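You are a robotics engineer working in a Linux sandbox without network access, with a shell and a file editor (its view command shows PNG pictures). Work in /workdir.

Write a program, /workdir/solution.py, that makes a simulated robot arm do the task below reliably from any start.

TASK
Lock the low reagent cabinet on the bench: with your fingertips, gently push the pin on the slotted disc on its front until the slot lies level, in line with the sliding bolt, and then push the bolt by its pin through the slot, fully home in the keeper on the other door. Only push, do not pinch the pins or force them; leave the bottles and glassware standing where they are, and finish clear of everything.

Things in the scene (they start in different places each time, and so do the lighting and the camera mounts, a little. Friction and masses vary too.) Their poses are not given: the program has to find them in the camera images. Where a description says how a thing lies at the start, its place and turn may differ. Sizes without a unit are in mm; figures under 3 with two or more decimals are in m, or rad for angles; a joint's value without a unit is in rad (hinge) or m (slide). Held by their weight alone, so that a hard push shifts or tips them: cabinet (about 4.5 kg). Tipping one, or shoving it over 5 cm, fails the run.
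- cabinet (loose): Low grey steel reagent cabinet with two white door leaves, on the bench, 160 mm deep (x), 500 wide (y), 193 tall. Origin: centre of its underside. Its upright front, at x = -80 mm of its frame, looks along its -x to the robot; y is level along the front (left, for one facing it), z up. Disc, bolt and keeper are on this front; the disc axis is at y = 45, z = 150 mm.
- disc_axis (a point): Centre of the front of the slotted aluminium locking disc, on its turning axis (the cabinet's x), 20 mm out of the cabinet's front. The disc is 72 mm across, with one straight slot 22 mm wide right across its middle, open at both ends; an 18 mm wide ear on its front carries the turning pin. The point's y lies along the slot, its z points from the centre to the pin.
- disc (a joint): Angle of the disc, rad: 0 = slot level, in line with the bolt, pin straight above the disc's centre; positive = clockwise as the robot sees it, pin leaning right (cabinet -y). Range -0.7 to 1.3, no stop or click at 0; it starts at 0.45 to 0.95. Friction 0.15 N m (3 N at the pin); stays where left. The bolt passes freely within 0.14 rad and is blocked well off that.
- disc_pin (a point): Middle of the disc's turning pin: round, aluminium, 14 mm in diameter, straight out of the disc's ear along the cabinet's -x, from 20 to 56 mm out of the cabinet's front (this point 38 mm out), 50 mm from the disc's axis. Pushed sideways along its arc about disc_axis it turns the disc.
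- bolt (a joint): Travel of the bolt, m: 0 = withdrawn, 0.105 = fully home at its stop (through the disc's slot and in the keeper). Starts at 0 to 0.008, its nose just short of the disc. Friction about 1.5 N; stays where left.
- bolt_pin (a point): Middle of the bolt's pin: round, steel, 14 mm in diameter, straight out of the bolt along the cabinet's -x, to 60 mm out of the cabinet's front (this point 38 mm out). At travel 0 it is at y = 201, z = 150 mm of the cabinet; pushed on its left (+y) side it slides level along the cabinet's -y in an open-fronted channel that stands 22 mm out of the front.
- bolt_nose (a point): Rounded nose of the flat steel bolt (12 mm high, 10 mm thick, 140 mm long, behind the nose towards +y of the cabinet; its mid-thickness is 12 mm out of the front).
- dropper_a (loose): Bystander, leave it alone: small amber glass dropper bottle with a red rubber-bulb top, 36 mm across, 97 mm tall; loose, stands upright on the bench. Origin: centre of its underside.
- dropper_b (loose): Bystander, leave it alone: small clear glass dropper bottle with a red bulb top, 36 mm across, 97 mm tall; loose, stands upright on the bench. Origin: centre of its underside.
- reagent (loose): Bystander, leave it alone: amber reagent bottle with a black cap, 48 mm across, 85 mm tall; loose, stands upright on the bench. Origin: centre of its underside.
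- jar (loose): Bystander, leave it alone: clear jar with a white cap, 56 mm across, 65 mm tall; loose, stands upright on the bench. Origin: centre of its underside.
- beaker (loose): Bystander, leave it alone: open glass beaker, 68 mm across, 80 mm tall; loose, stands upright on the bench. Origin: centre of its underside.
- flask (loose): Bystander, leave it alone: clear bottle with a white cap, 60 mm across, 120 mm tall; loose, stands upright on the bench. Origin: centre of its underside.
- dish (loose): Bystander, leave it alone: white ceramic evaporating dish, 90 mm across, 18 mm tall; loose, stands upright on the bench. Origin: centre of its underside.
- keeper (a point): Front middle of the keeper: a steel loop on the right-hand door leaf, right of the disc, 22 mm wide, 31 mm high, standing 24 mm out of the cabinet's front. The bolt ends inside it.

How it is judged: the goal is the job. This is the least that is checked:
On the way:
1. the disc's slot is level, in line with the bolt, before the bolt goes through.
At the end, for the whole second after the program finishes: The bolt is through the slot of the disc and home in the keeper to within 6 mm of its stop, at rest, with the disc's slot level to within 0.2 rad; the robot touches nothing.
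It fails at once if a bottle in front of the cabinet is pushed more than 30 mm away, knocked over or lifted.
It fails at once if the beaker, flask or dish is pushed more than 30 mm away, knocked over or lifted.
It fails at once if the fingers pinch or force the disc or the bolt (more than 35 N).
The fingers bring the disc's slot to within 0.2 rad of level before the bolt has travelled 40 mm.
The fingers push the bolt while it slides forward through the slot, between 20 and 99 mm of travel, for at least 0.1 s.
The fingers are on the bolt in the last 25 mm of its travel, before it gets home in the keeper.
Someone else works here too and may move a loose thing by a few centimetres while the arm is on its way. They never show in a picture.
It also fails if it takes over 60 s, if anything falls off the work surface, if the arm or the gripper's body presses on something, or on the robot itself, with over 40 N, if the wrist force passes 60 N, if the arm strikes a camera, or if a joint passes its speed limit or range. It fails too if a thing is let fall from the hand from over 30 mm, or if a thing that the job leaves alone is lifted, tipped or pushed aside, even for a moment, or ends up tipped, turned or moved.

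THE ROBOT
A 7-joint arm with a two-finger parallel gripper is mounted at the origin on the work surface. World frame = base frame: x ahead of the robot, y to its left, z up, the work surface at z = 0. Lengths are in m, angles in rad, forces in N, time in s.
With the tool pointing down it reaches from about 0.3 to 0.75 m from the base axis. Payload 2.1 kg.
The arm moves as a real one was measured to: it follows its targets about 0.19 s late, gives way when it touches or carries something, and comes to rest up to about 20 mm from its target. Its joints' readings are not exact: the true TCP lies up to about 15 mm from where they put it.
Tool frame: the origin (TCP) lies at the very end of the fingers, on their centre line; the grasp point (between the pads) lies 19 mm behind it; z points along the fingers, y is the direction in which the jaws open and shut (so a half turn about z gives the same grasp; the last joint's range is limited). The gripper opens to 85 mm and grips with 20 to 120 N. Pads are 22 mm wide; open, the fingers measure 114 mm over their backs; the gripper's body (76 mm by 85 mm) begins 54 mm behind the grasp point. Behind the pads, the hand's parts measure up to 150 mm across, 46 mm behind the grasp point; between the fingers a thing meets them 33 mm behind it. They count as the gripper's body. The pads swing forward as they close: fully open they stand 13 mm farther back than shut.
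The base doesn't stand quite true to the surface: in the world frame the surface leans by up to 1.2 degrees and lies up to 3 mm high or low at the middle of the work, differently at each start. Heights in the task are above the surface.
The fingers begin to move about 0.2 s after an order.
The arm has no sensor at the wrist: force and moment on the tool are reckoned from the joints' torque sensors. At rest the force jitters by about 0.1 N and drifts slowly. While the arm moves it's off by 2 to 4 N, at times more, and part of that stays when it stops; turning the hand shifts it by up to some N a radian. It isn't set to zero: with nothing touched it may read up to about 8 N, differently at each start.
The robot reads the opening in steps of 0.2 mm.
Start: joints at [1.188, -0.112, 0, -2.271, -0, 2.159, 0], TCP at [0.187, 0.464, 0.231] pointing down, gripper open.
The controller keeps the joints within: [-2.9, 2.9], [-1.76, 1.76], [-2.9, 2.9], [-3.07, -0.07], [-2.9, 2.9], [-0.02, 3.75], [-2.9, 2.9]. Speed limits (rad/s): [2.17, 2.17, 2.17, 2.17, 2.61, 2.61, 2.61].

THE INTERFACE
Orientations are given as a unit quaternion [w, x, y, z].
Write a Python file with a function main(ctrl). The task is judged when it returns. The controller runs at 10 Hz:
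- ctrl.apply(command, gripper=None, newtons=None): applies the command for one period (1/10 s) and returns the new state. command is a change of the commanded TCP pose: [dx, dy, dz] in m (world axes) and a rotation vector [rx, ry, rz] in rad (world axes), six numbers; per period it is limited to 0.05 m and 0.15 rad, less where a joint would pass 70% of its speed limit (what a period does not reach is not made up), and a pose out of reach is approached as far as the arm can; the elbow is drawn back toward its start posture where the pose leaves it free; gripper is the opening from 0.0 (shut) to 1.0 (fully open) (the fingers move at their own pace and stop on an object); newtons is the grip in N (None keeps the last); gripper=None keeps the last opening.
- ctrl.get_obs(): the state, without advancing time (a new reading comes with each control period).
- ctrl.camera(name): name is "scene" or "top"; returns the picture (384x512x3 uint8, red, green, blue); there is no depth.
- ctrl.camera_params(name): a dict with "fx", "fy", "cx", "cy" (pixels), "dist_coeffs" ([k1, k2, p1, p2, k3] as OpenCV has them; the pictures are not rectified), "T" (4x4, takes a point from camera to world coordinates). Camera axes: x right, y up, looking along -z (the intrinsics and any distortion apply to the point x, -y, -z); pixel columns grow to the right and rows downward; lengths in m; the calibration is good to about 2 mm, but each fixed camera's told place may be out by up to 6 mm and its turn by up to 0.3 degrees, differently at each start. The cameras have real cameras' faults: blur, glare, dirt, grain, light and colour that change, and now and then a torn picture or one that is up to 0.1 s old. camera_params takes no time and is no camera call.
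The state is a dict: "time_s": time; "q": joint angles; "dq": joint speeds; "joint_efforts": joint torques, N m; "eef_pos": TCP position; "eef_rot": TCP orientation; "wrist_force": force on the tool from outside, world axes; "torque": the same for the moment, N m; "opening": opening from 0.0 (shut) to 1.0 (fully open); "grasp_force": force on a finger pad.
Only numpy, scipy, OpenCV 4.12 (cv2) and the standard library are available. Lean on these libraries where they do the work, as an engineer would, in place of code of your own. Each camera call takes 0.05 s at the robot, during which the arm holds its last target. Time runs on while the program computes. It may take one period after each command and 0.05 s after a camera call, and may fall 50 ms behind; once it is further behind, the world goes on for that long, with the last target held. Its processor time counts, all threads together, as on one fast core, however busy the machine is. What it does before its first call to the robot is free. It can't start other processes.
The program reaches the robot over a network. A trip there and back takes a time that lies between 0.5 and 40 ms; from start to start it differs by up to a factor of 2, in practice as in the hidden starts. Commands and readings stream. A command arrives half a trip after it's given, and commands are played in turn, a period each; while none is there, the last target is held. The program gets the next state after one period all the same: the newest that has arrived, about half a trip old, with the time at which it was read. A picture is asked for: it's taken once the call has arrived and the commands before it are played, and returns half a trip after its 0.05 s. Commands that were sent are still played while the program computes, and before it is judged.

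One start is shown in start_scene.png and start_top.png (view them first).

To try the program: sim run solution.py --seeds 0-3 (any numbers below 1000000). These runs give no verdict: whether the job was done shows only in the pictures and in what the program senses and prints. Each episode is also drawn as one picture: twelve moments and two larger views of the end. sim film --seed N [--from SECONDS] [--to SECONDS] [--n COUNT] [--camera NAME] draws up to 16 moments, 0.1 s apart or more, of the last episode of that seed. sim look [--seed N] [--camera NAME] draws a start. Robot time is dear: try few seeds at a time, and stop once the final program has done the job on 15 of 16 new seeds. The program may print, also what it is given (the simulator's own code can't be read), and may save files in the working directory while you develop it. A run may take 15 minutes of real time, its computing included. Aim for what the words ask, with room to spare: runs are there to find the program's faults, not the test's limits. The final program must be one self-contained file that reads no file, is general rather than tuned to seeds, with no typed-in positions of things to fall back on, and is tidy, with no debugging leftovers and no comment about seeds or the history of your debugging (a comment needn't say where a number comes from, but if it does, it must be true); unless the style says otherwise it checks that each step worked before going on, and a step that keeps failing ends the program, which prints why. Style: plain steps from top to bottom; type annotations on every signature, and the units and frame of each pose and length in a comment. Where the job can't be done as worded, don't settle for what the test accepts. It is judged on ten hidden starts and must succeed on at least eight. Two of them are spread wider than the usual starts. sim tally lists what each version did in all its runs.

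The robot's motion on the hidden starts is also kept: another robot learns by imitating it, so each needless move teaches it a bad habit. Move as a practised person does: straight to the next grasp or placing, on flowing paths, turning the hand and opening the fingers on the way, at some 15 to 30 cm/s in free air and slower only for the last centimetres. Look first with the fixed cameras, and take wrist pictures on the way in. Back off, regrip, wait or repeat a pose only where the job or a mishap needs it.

View /workdir/start_scene.png

View /workdir/start_top.png

```bash
cd /workdir; ls -la; sim --help; sim run --help; sim look --help; sim film --help; nproc; python3 -V
```

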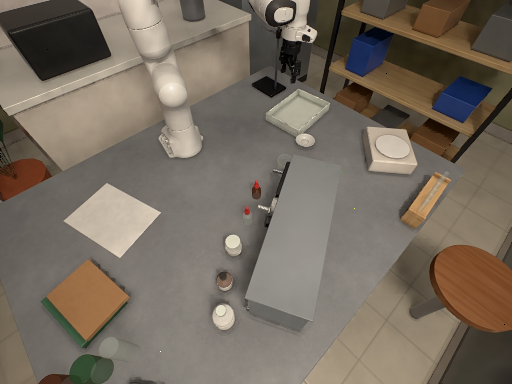

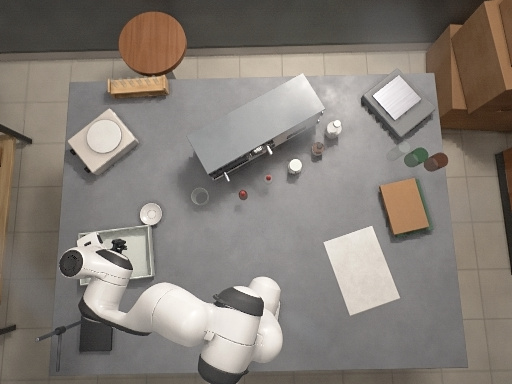

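```text
total 492
drwxr-xr-x  3 agent agent   4096 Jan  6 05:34 .
drwxr-xr-x 23 root  root    4096 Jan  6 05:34 ..
drwxr-xr-x  2 agent agent   4096 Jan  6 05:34 pics
-rw-r--r--  1 agent agent 225122 Jan  1  1970 start_scene.png
-rw-r--r--  1 agent agent 265688 Jan  1  1970 start_top.png
usage: sim [-h] {run,look,film,tally} ...

positional arguments:
  {run,look,film,tally}

options:
  -h, --help            show this help message and exit
usage: sim run [-h] [--seeds SEEDS] [--film] program

positional arguments:
  program

options:
  -h, --help     show this help message and exit
  --seeds SEEDS
  --film
usage: sim look [-h] [--seed SEED] [--camera CAMERA]

options:
  -h, --help       show this help message and exit
  --seed SEED
  --camera CAMERA
usage: sim film [-h] [--seed SEED] [--from START] [--to STOP] [--n N]
                [--camera CAMERA]

options:
  -h, --help       show this help message and exit
  --seed SEED
  --from START
  --to STOP
  --n N
  --camera CAMERA
4
Python 3.13.15
```

```bash
cd /workdir; mkdir -p d; cat > grab.py <<'E'
import numpy as np, pickle, time, os
def main(ctrl):
    out={'obs':ctrl.get_obs()}
    for n in ('scene','top'):
        out[n]=[ctrl.camera(n) for _ in range(4)]
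        out[n+'_p']=ctrl.camera_params(n)
    k=len([f for f in os.listdir('d') if f.startswith('g')])
    pickle.dump(out,open(f'd/g{k}.pkl','wb'))
    print(k,out['obs'],out['scene_p'],out['top_p'],ctrl.get_obs()['time_s'])
E
sim run grab.py --seeds 0-1; ls d pics; python3 -c "import cv2,scipy,matplotlib"; pip list 2>/dev/null
```

```text
seed 0: ran (1.92 s)
  peaks (forces smoothed over 0.04 s; joint_speed as a share of its limit): {'wrist_N': 0.05, 'joint_speed': 0.0}
  printed:
    0 {'time_s': 0.0, 'q': array([ 1.18798982e+00, -1.04254972e-01,  1.96944360e-05, -2.27014625e+00,
           -6.87264313e-08,  2.15929198e+00,  1.94739581e-05]), 'dq': array([-1.18259539e-03, -6.05753524e-04, -1.02369395e-03, -4.61646103e-05,
            5.55588134e-04,  2.15405370e-03,  3.49694481e-04]), 'joint_efforts': array([  0.45948002, -28.6302782 ,   0.32139915,  23.10917909,
             0.78145677,   2.26578309,  -0.16365144]), 'eef_pos': array([0.18658639, 0.46339783, 0.22794737]), 'eef_rot': array([ 0.00184766,  0.82870689,  0.55967312, -0.00273383]), 'wrist_force': array([ 1.65286173,  1.51687841, -2.43488356]), 'torque': array([ 0.19019472, -0.38496892, -0.11261599]), 'grasp_force': 0.0, 'opening': 1.0001170960187353} {'fx': 262.3644444444445, 'fy': 262.3644444444445, 'cx': 255.5, 'cy': 191.5, 'dist_coeffs': array([-0.0058,  0.0002,  0.    ,  0.    ,  0.    ]), 'T': array([[ 0.6919054 , -0.59593262,  0.40759198,  0.84155753],
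           [ 0.72193084,  0.56394255, -0.40097963, -0.36570205],
           [ 0.00909838,  0.57169319,  0.82041704,  0.85653233],
           [ 0.        ,  0.        ,  0.        ,  1.        ]])} {'fx': 392.40000000000003, 'fy': 392.40000000000003, 'cx': 253.036, 'cy': 173.66, 'dist_coeffs': array([-0.,  0.,  0.,  0.,  0.]), 'T': array([[-0.02208652,  0.97982113, -0.1986523 ,  0.20051131],
           [-0.99966806, -0.02428062, -0.00861545, -0.03714474],
           [-0.013265  ,  0.19839607,  0.98003216,  1.57752399],
           [ 0.        ,  0.        ,  0.        ,  1.        ]])} 0.6083
seed 1: ran (1.87 s)
  peaks (forces smoothed over 0.04 s; joint_speed as a share of its limit): {'wrist_N': 0.04, 'joint_speed': 0.0}
  printed:
    1 {'time_s': 0.0, 'q': array([ 1.18800223e+00, -1.04192170e-01,  2.34723939e-06, -2.27015318e+00,
            3.30924879e-06,  2.15933552e+00, -5.09888432e-06]), 'dq': array([-0.0009642 , -0.00047869,  0.00155021,  0.00099928,  0.00093918,
            0.00084077,  0.00052604]), 'joint_efforts': array([  0.0705225 , -27.43214756,  -0.05482887,  24.08829813,
             0.55934607,   3.08951422,  -0.17094488]), 'eef_pos': array([0.18658888, 0.46339971, 0.22791664]), 'eef_rot': array([ 0.00185303,  0.82870186,  0.55968049, -0.00274599]), 'wrist_force': array([-0.23270655, -2.62958602, -0.65979971]), 'torque': array([-0.10861234,  0.02405984, -0.11153493]), 'grasp_force': 0.0, 'opening': 1.0001170960187353} {'fx': 262.3644444444445, 'fy': 262.3644444444445, 'cx': 255.5, 'cy': 191.5, 'dist_coeffs': array([-0.0058,  0.0002,  0.    ,  0.    ,  0.    ]), 'T': array([[ 0.71567591, -0.55089492,  0.42932829,  0.85756196],
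           [ 0.69840489,  0.56994154, -0.43289403, -0.37666559],
           [-0.0062129 ,  0.60965681,  0.79264114,  0.81371172],
           [ 0.        ,  0.        ,  0.        ,  1.        ]])} {'fx': 392.40000000000003, 'fy': 392.40000000000003, 'cx': 253.036, 'cy': 173.66, 'dist_coeffs': array([-0.,  0.,  0.,  0.,  0.]), 'T': array([[-3.65734375e-02,  9.81348832e-01, -1.88724282e-01,
             2.08939343e-01],
           [-9.99301936e-01, -3.73537836e-02, -5.78542268e-04,
            -7.25868768e-03],
           [-7.61731777e-03,  1.88571381e-01,  9.82029944e-01,
             1.60066598e+00],
           [ 0.00000000e+00,  0.00000000e+00,  0.00000000e+00,
             1.00000000e+00]])} 0.5583
2 run
d:
g0.pkl
g1.pkl

pics:
Traceback (most recent call last):
  File "<string>", line 1, in <module>
    import cv2,scipy,matplotlib
ModuleNotFoundError: No module named 'matplotlib'
```

```bash
cd /workdir; for s in 2 3 4 5 6 7; do sim look --seed $s; done; ls -la . pics; sim tally
```

```bash
cd /workdir; cat > v.py <<'E'
import pickle,cv2,numpy as np,sys
rows=[]
for k in (0,1):
    g=pickle.load(open(f'd/g{k}.pkl','rb'))
    a=g['scene'][0][120:350,180:380]; b=g['top'][0][40:240,150:380]
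    a=cv2.resize(a,None,fx=4,fy=4,interpolation=cv2.INTER_CUBIC); b=cv2.resize(b,None,fx=4.6,fy=4.6,interpolation=cv2.INTER_CUBIC)
    cv2.imwrite(f'v{k}.png',np.hstack([a,b[:920]])[...,::-1])
E
python3 v.py
```

View /workdir/v0.png

View /workdir/v1.png

```text
picture: /workdir/pics/look_1.png
picture: /workdir/pics/look_2.png
picture: /workdir/pics/look_3.png
picture: /workdir/pics/look_4.png
picture: /workdir/pics/look_5.png
picture: /workdir/pics/look_6.png
.:
total 500
drwxr-xr-x  4 agent agent   4096 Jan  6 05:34 .
drwxr-xr-x 23 root  root    4096 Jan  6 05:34 ..
drwxr-xr-x  2 agent agent   4096 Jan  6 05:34 d
-rw-r--r--  1 agent agent    390 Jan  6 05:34 grab.py
drwxr-xr-x  2 agent agent   4096 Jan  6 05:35 pics
-rw-r--r--  1 agent agent 225122 Jan  1  1970 start_scene.png
-rw-r--r--  1 agent agent 265688 Jan  1  1970 start_top.png

pics:
total 1656
drwxr-xr-x 2 agent agent   4096 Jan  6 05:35 .
drwxr-xr-x 4 agent agent   4096 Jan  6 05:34 ..
-rw-r--r-- 1 agent agent 233244 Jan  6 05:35 look_1.png
-rw-r--r-- 1 agent agent 234678 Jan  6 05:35 look_2.png
-rw-r--r-- 1 agent agent 229270 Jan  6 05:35 look_3.png
-rw-r--r-- 1 agent agent 413251 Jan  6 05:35 look_4.png
-rw-r--r-- 1 agent agent 366390 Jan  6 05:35 look_5.png
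-rw-r--r-- 1 agent agent 202195 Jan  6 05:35 look_6.png
version 1, grab.py: 2 runs, on seeds 0-1; peak wrist force 0 N, highest fall 0 mm, largest shift of a thing to be left alone 0 mm
The program as it stands hasn't run.
```

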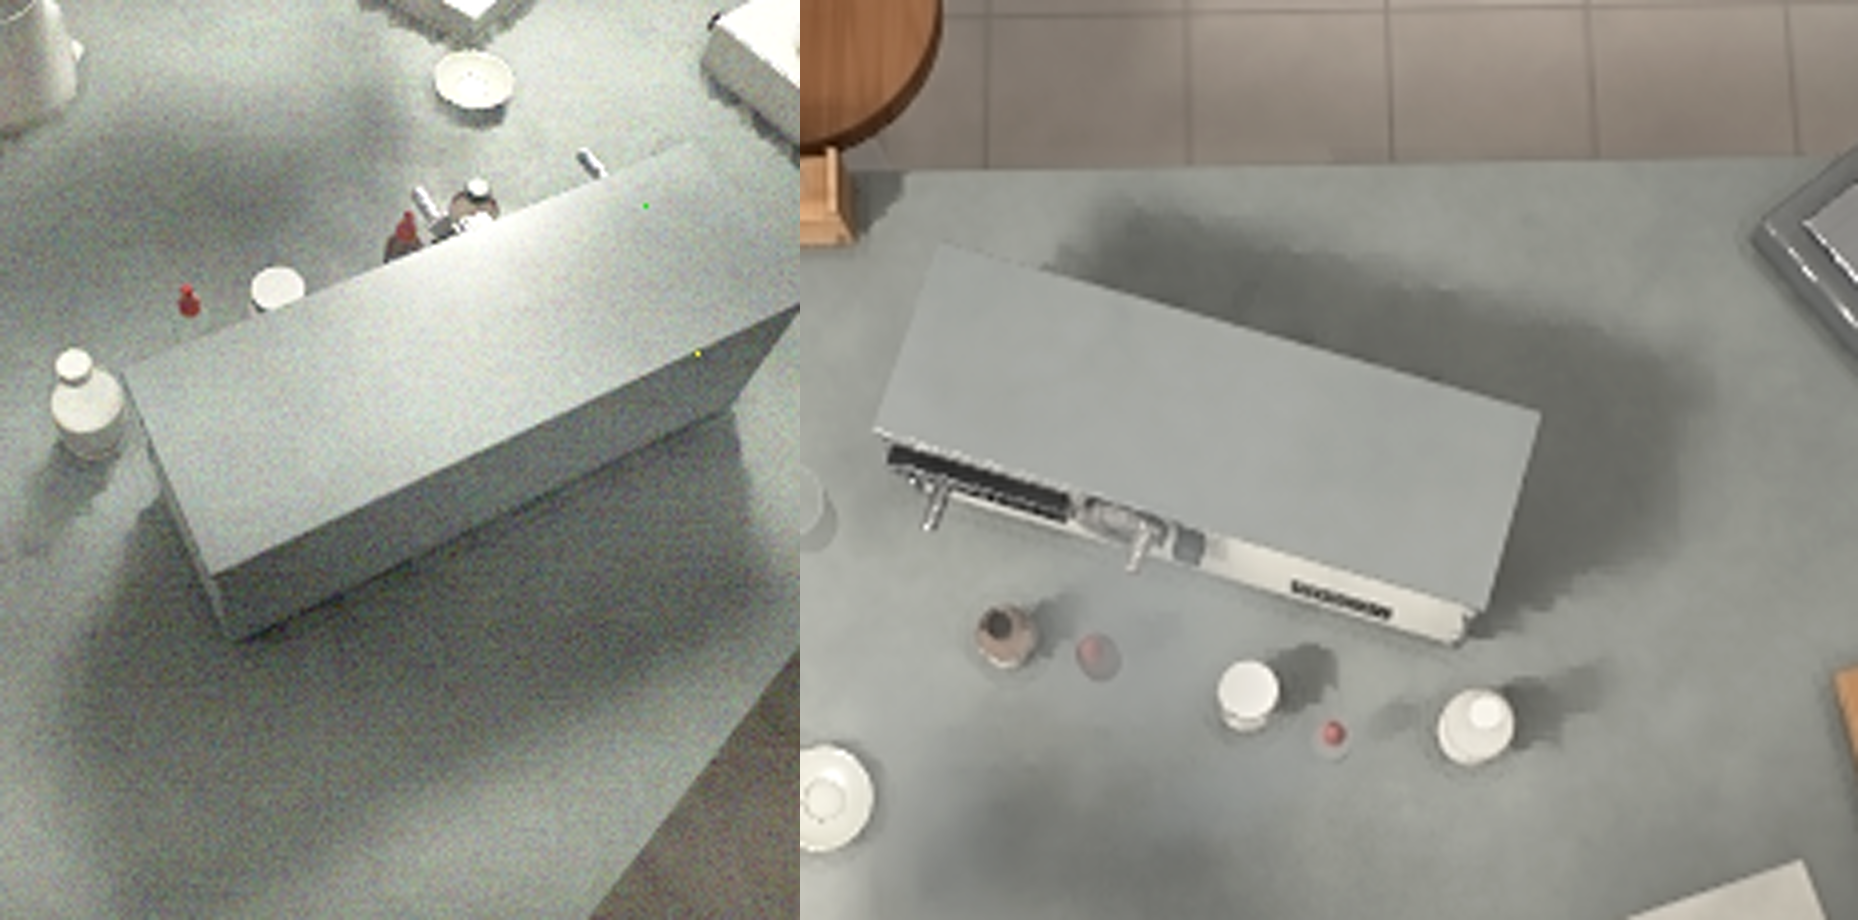

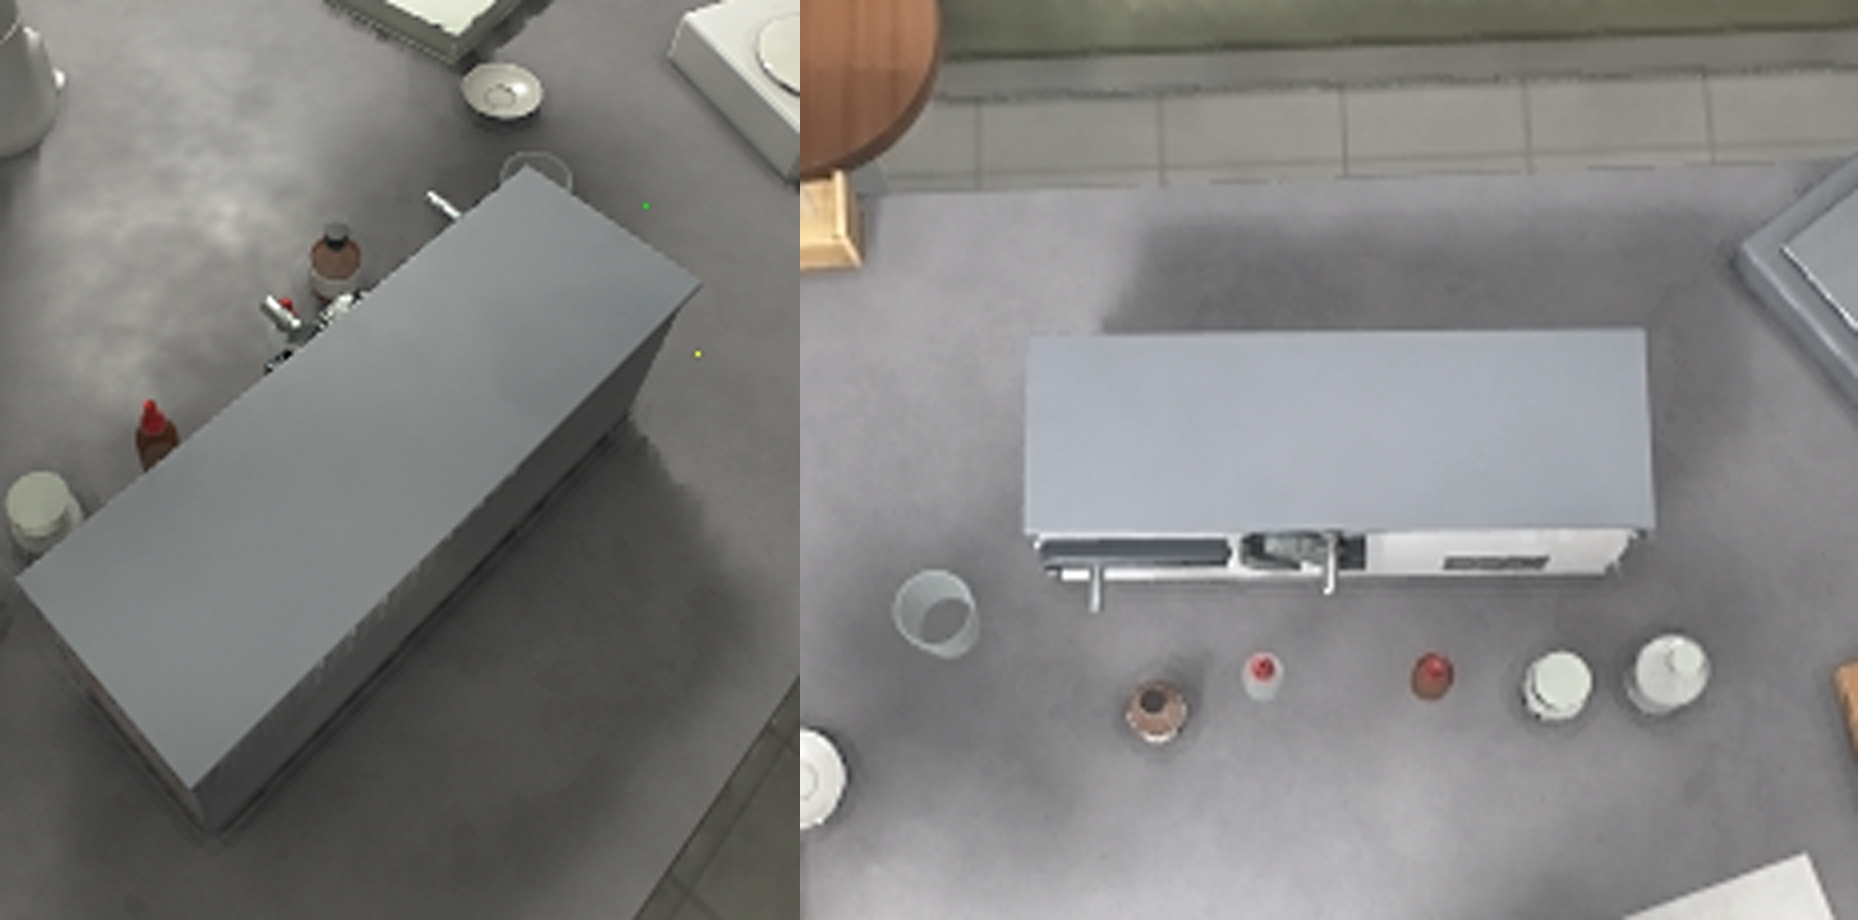

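```bash
cd /workdir; for s in 2 3 4 5 6 7; do sim look --seed $s --camera top; done; python3 -c "
import cv2,numpy as np
I=[cv2.imread(f'pics/look_{i}.png') for i in range(1,13)]
print([i.shape for i in I])
cv2.imwrite('v0.png',np.vstack([np.hstack(I[3*r:3*r+3]) for r in range(4)]))"
```

View /workdir/v0.png

```text
picture: /workdir/pics/look_7.png
picture: /workdir/pics/look_8.png
picture: /workdir/pics/look_9.png
picture: /workdir/pics/look_10.png
picture: /workdir/pics/look_11.png
picture: /workdir/pics/look_12.png
[(384, 512, 3), (384, 512, 3), (384, 512, 3), (384, 512, 3), (384, 512, 3), (384, 512, 3), (384, 512, 3), (384, 512, 3), (384, 512, 3), (384, 512, 3), (384, 512, 3), (384, 512, 3)]
```

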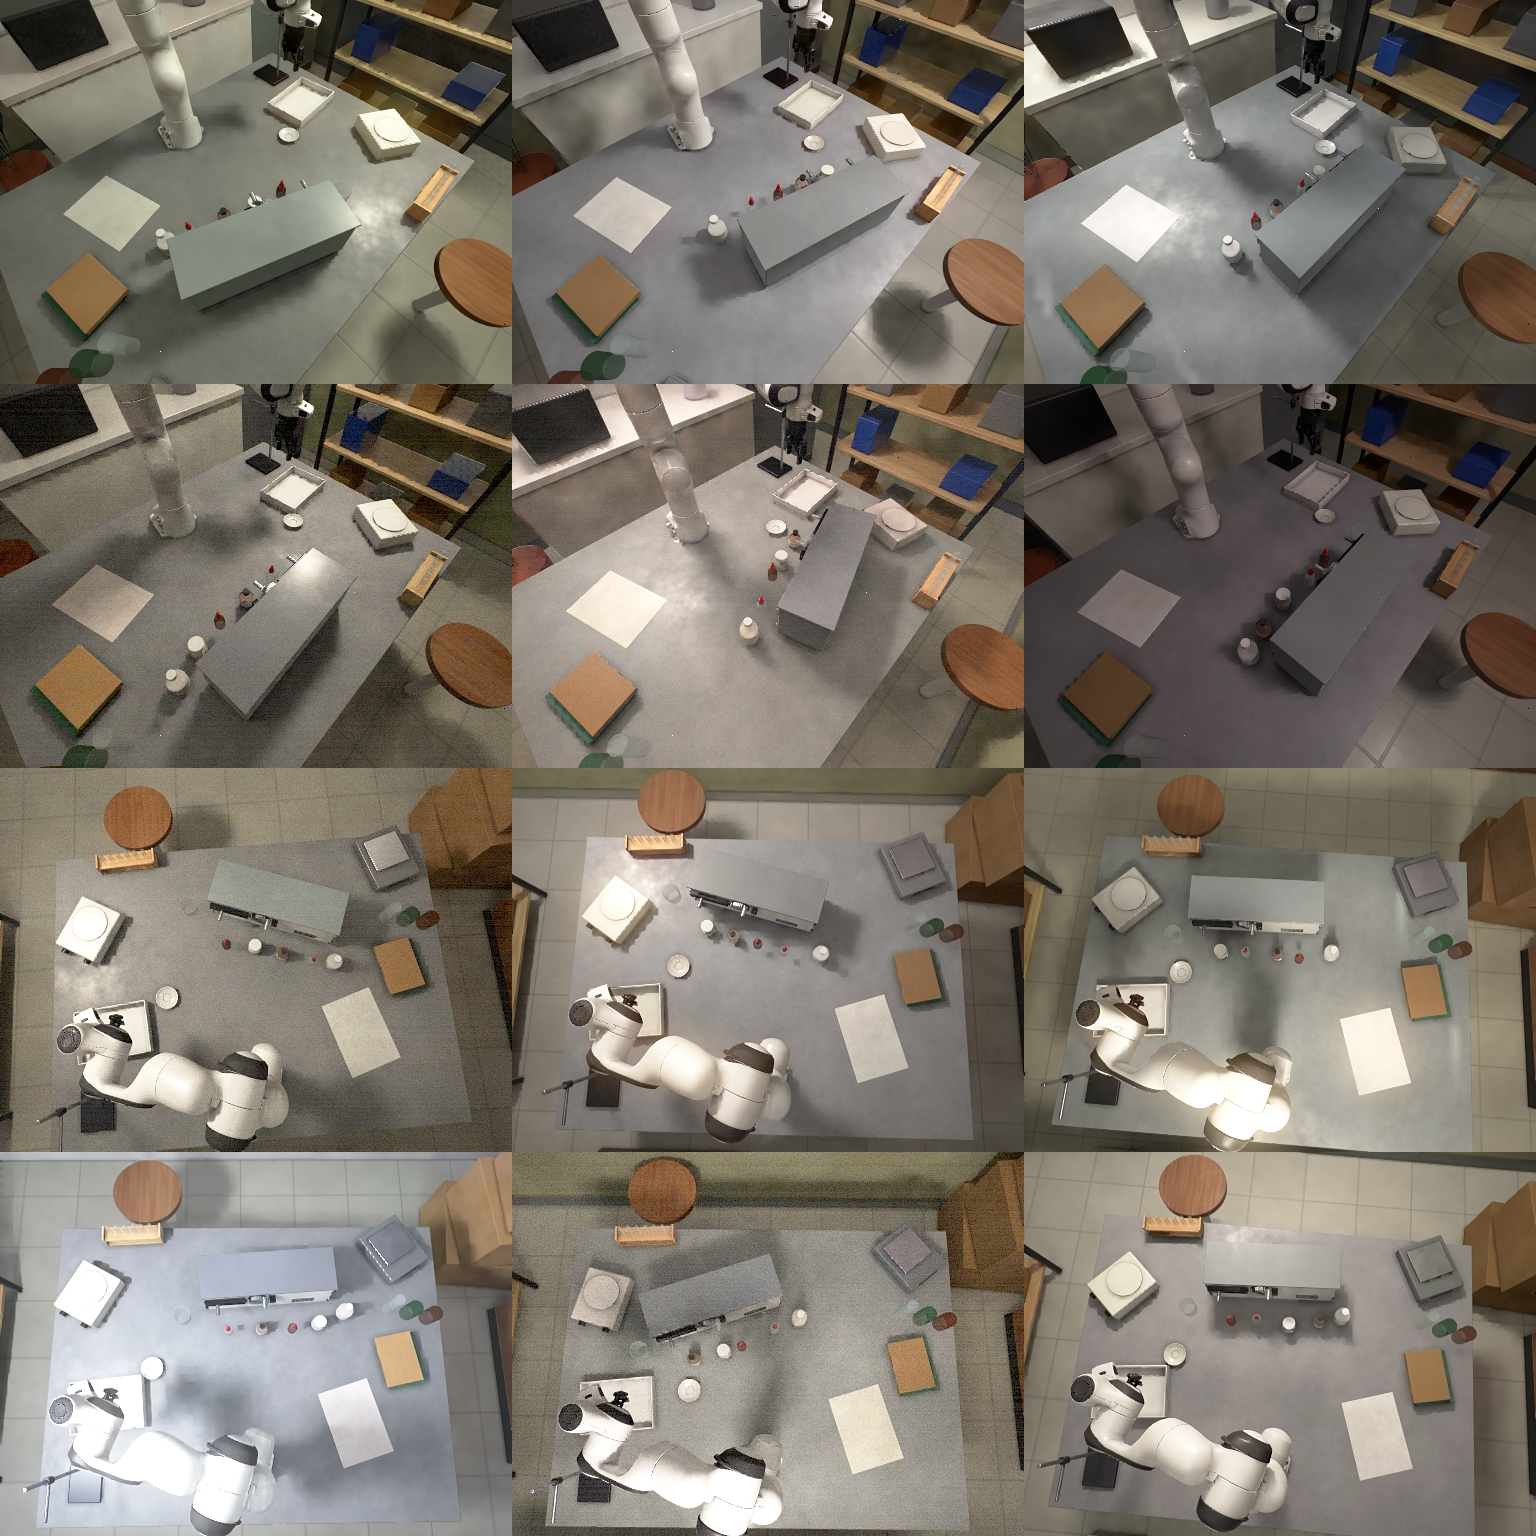

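```bash
cd /workdir; sim run grab.py --seeds 2-11 | grep seed; cat > cam.py <<'E'
import numpy as np, cv2, pickle
def proj(p,P):
    T=p['T']; c=(np.asarray(P,float)-T[:3,3])@T[:3,:3]
    x=c[...,0]/-c[...,2]; y=c[...,1]/c[...,2]
    k=p['dist_coeffs']; r=x*x+y*y; f=1+k[0]*r+k[1]*r*r
    return np.stack([p['fx']*x*f+p['cx'],p['fy']*y*f+p['cy']],-1)
E
cat > v.py <<'E'
from cam import *
o=[]
for k in range(12):
    g=pickle.load(open(f'd/g{k}.pkl','rb'))
    X,Y=np.meshgrid(np.arange(.9,.3,-.002),np.arange(.5,-.5,-.002),indexing='ij')
    uv=proj(g['top_p'],np.stack([X,Y,X*0+.193],-1)).astype('f4')
    o.append(cv2.remap(np.mean(g['top'],0).astype('f4'),uv,None,cv2.INTER_CUBIC))
    print(g['scene_p']['T'][:3,3],g['top_p']['T'][:3,3])
cv2.imwrite('v0.png',np.vstack([np.hstack(o[3*r:3*r+3]) for r in range(4)])[...,::-1].clip(0,255).astype('u1'))
E
python3 v.py
```

View /workdir/v0.png

```text
seed 2: ran (1.92 s)
seed 3: ran (1.84 s)
seed 4: ran (1.85 s)
seed 5: ran (1.9 s)
seed 6: ran (1.91 s)
seed 7: ran (1.87 s)
seed 8: ran (1.82 s)
seed 9: ran (1.9 s)
seed 10: ran (1.88 s)
seed 11: ran (1.85 s)
[ 0.84155753 -0.36570205  0.85653233] [ 0.20051131 -0.03714474  1.57752399]
[ 0.85756196 -0.37666559  0.81371172] [ 0.20893934 -0.00725869  1.60066598]
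[ 0.86728581 -0.33736436  0.84426232] [ 0.20234942 -0.01645943  1.60583716]
[ 0.84789302 -0.38278703  0.83647922] [ 0.19299948 -0.02443779  1.58630998]
[ 0.84298735 -0.37030025  0.84776857] [ 0.17518721 -0.01805674  1.59399279]
[ 0.85759472 -0.36166686  0.83957162] [ 0.18825548 -0.01426607  1.59978773]
[ 0.82782341 -0.38662156  0.81750266] [ 0.16446185 -0.04408229  1.57816829]
[ 0.85501717 -0.36489721  0.84641834] [ 0.242276   -0.02870535  1.59544047]
[ 0.88023581 -0.35556999  0.8160939 ] [0.22549802 0.00210283 1.59344314]
[ 0.85993422 -0.34319789  0.82725983] [0.21437091 0.00173796 1.60367244]
[ 0.85581631 -0.3576068   0.8359616 ] [ 0.24113973 -0.03093001  1.61116979]
[ 0.82942926 -0.3341934   0.84504667] [ 0.17695353 -0.0066303   1.60150635]
```

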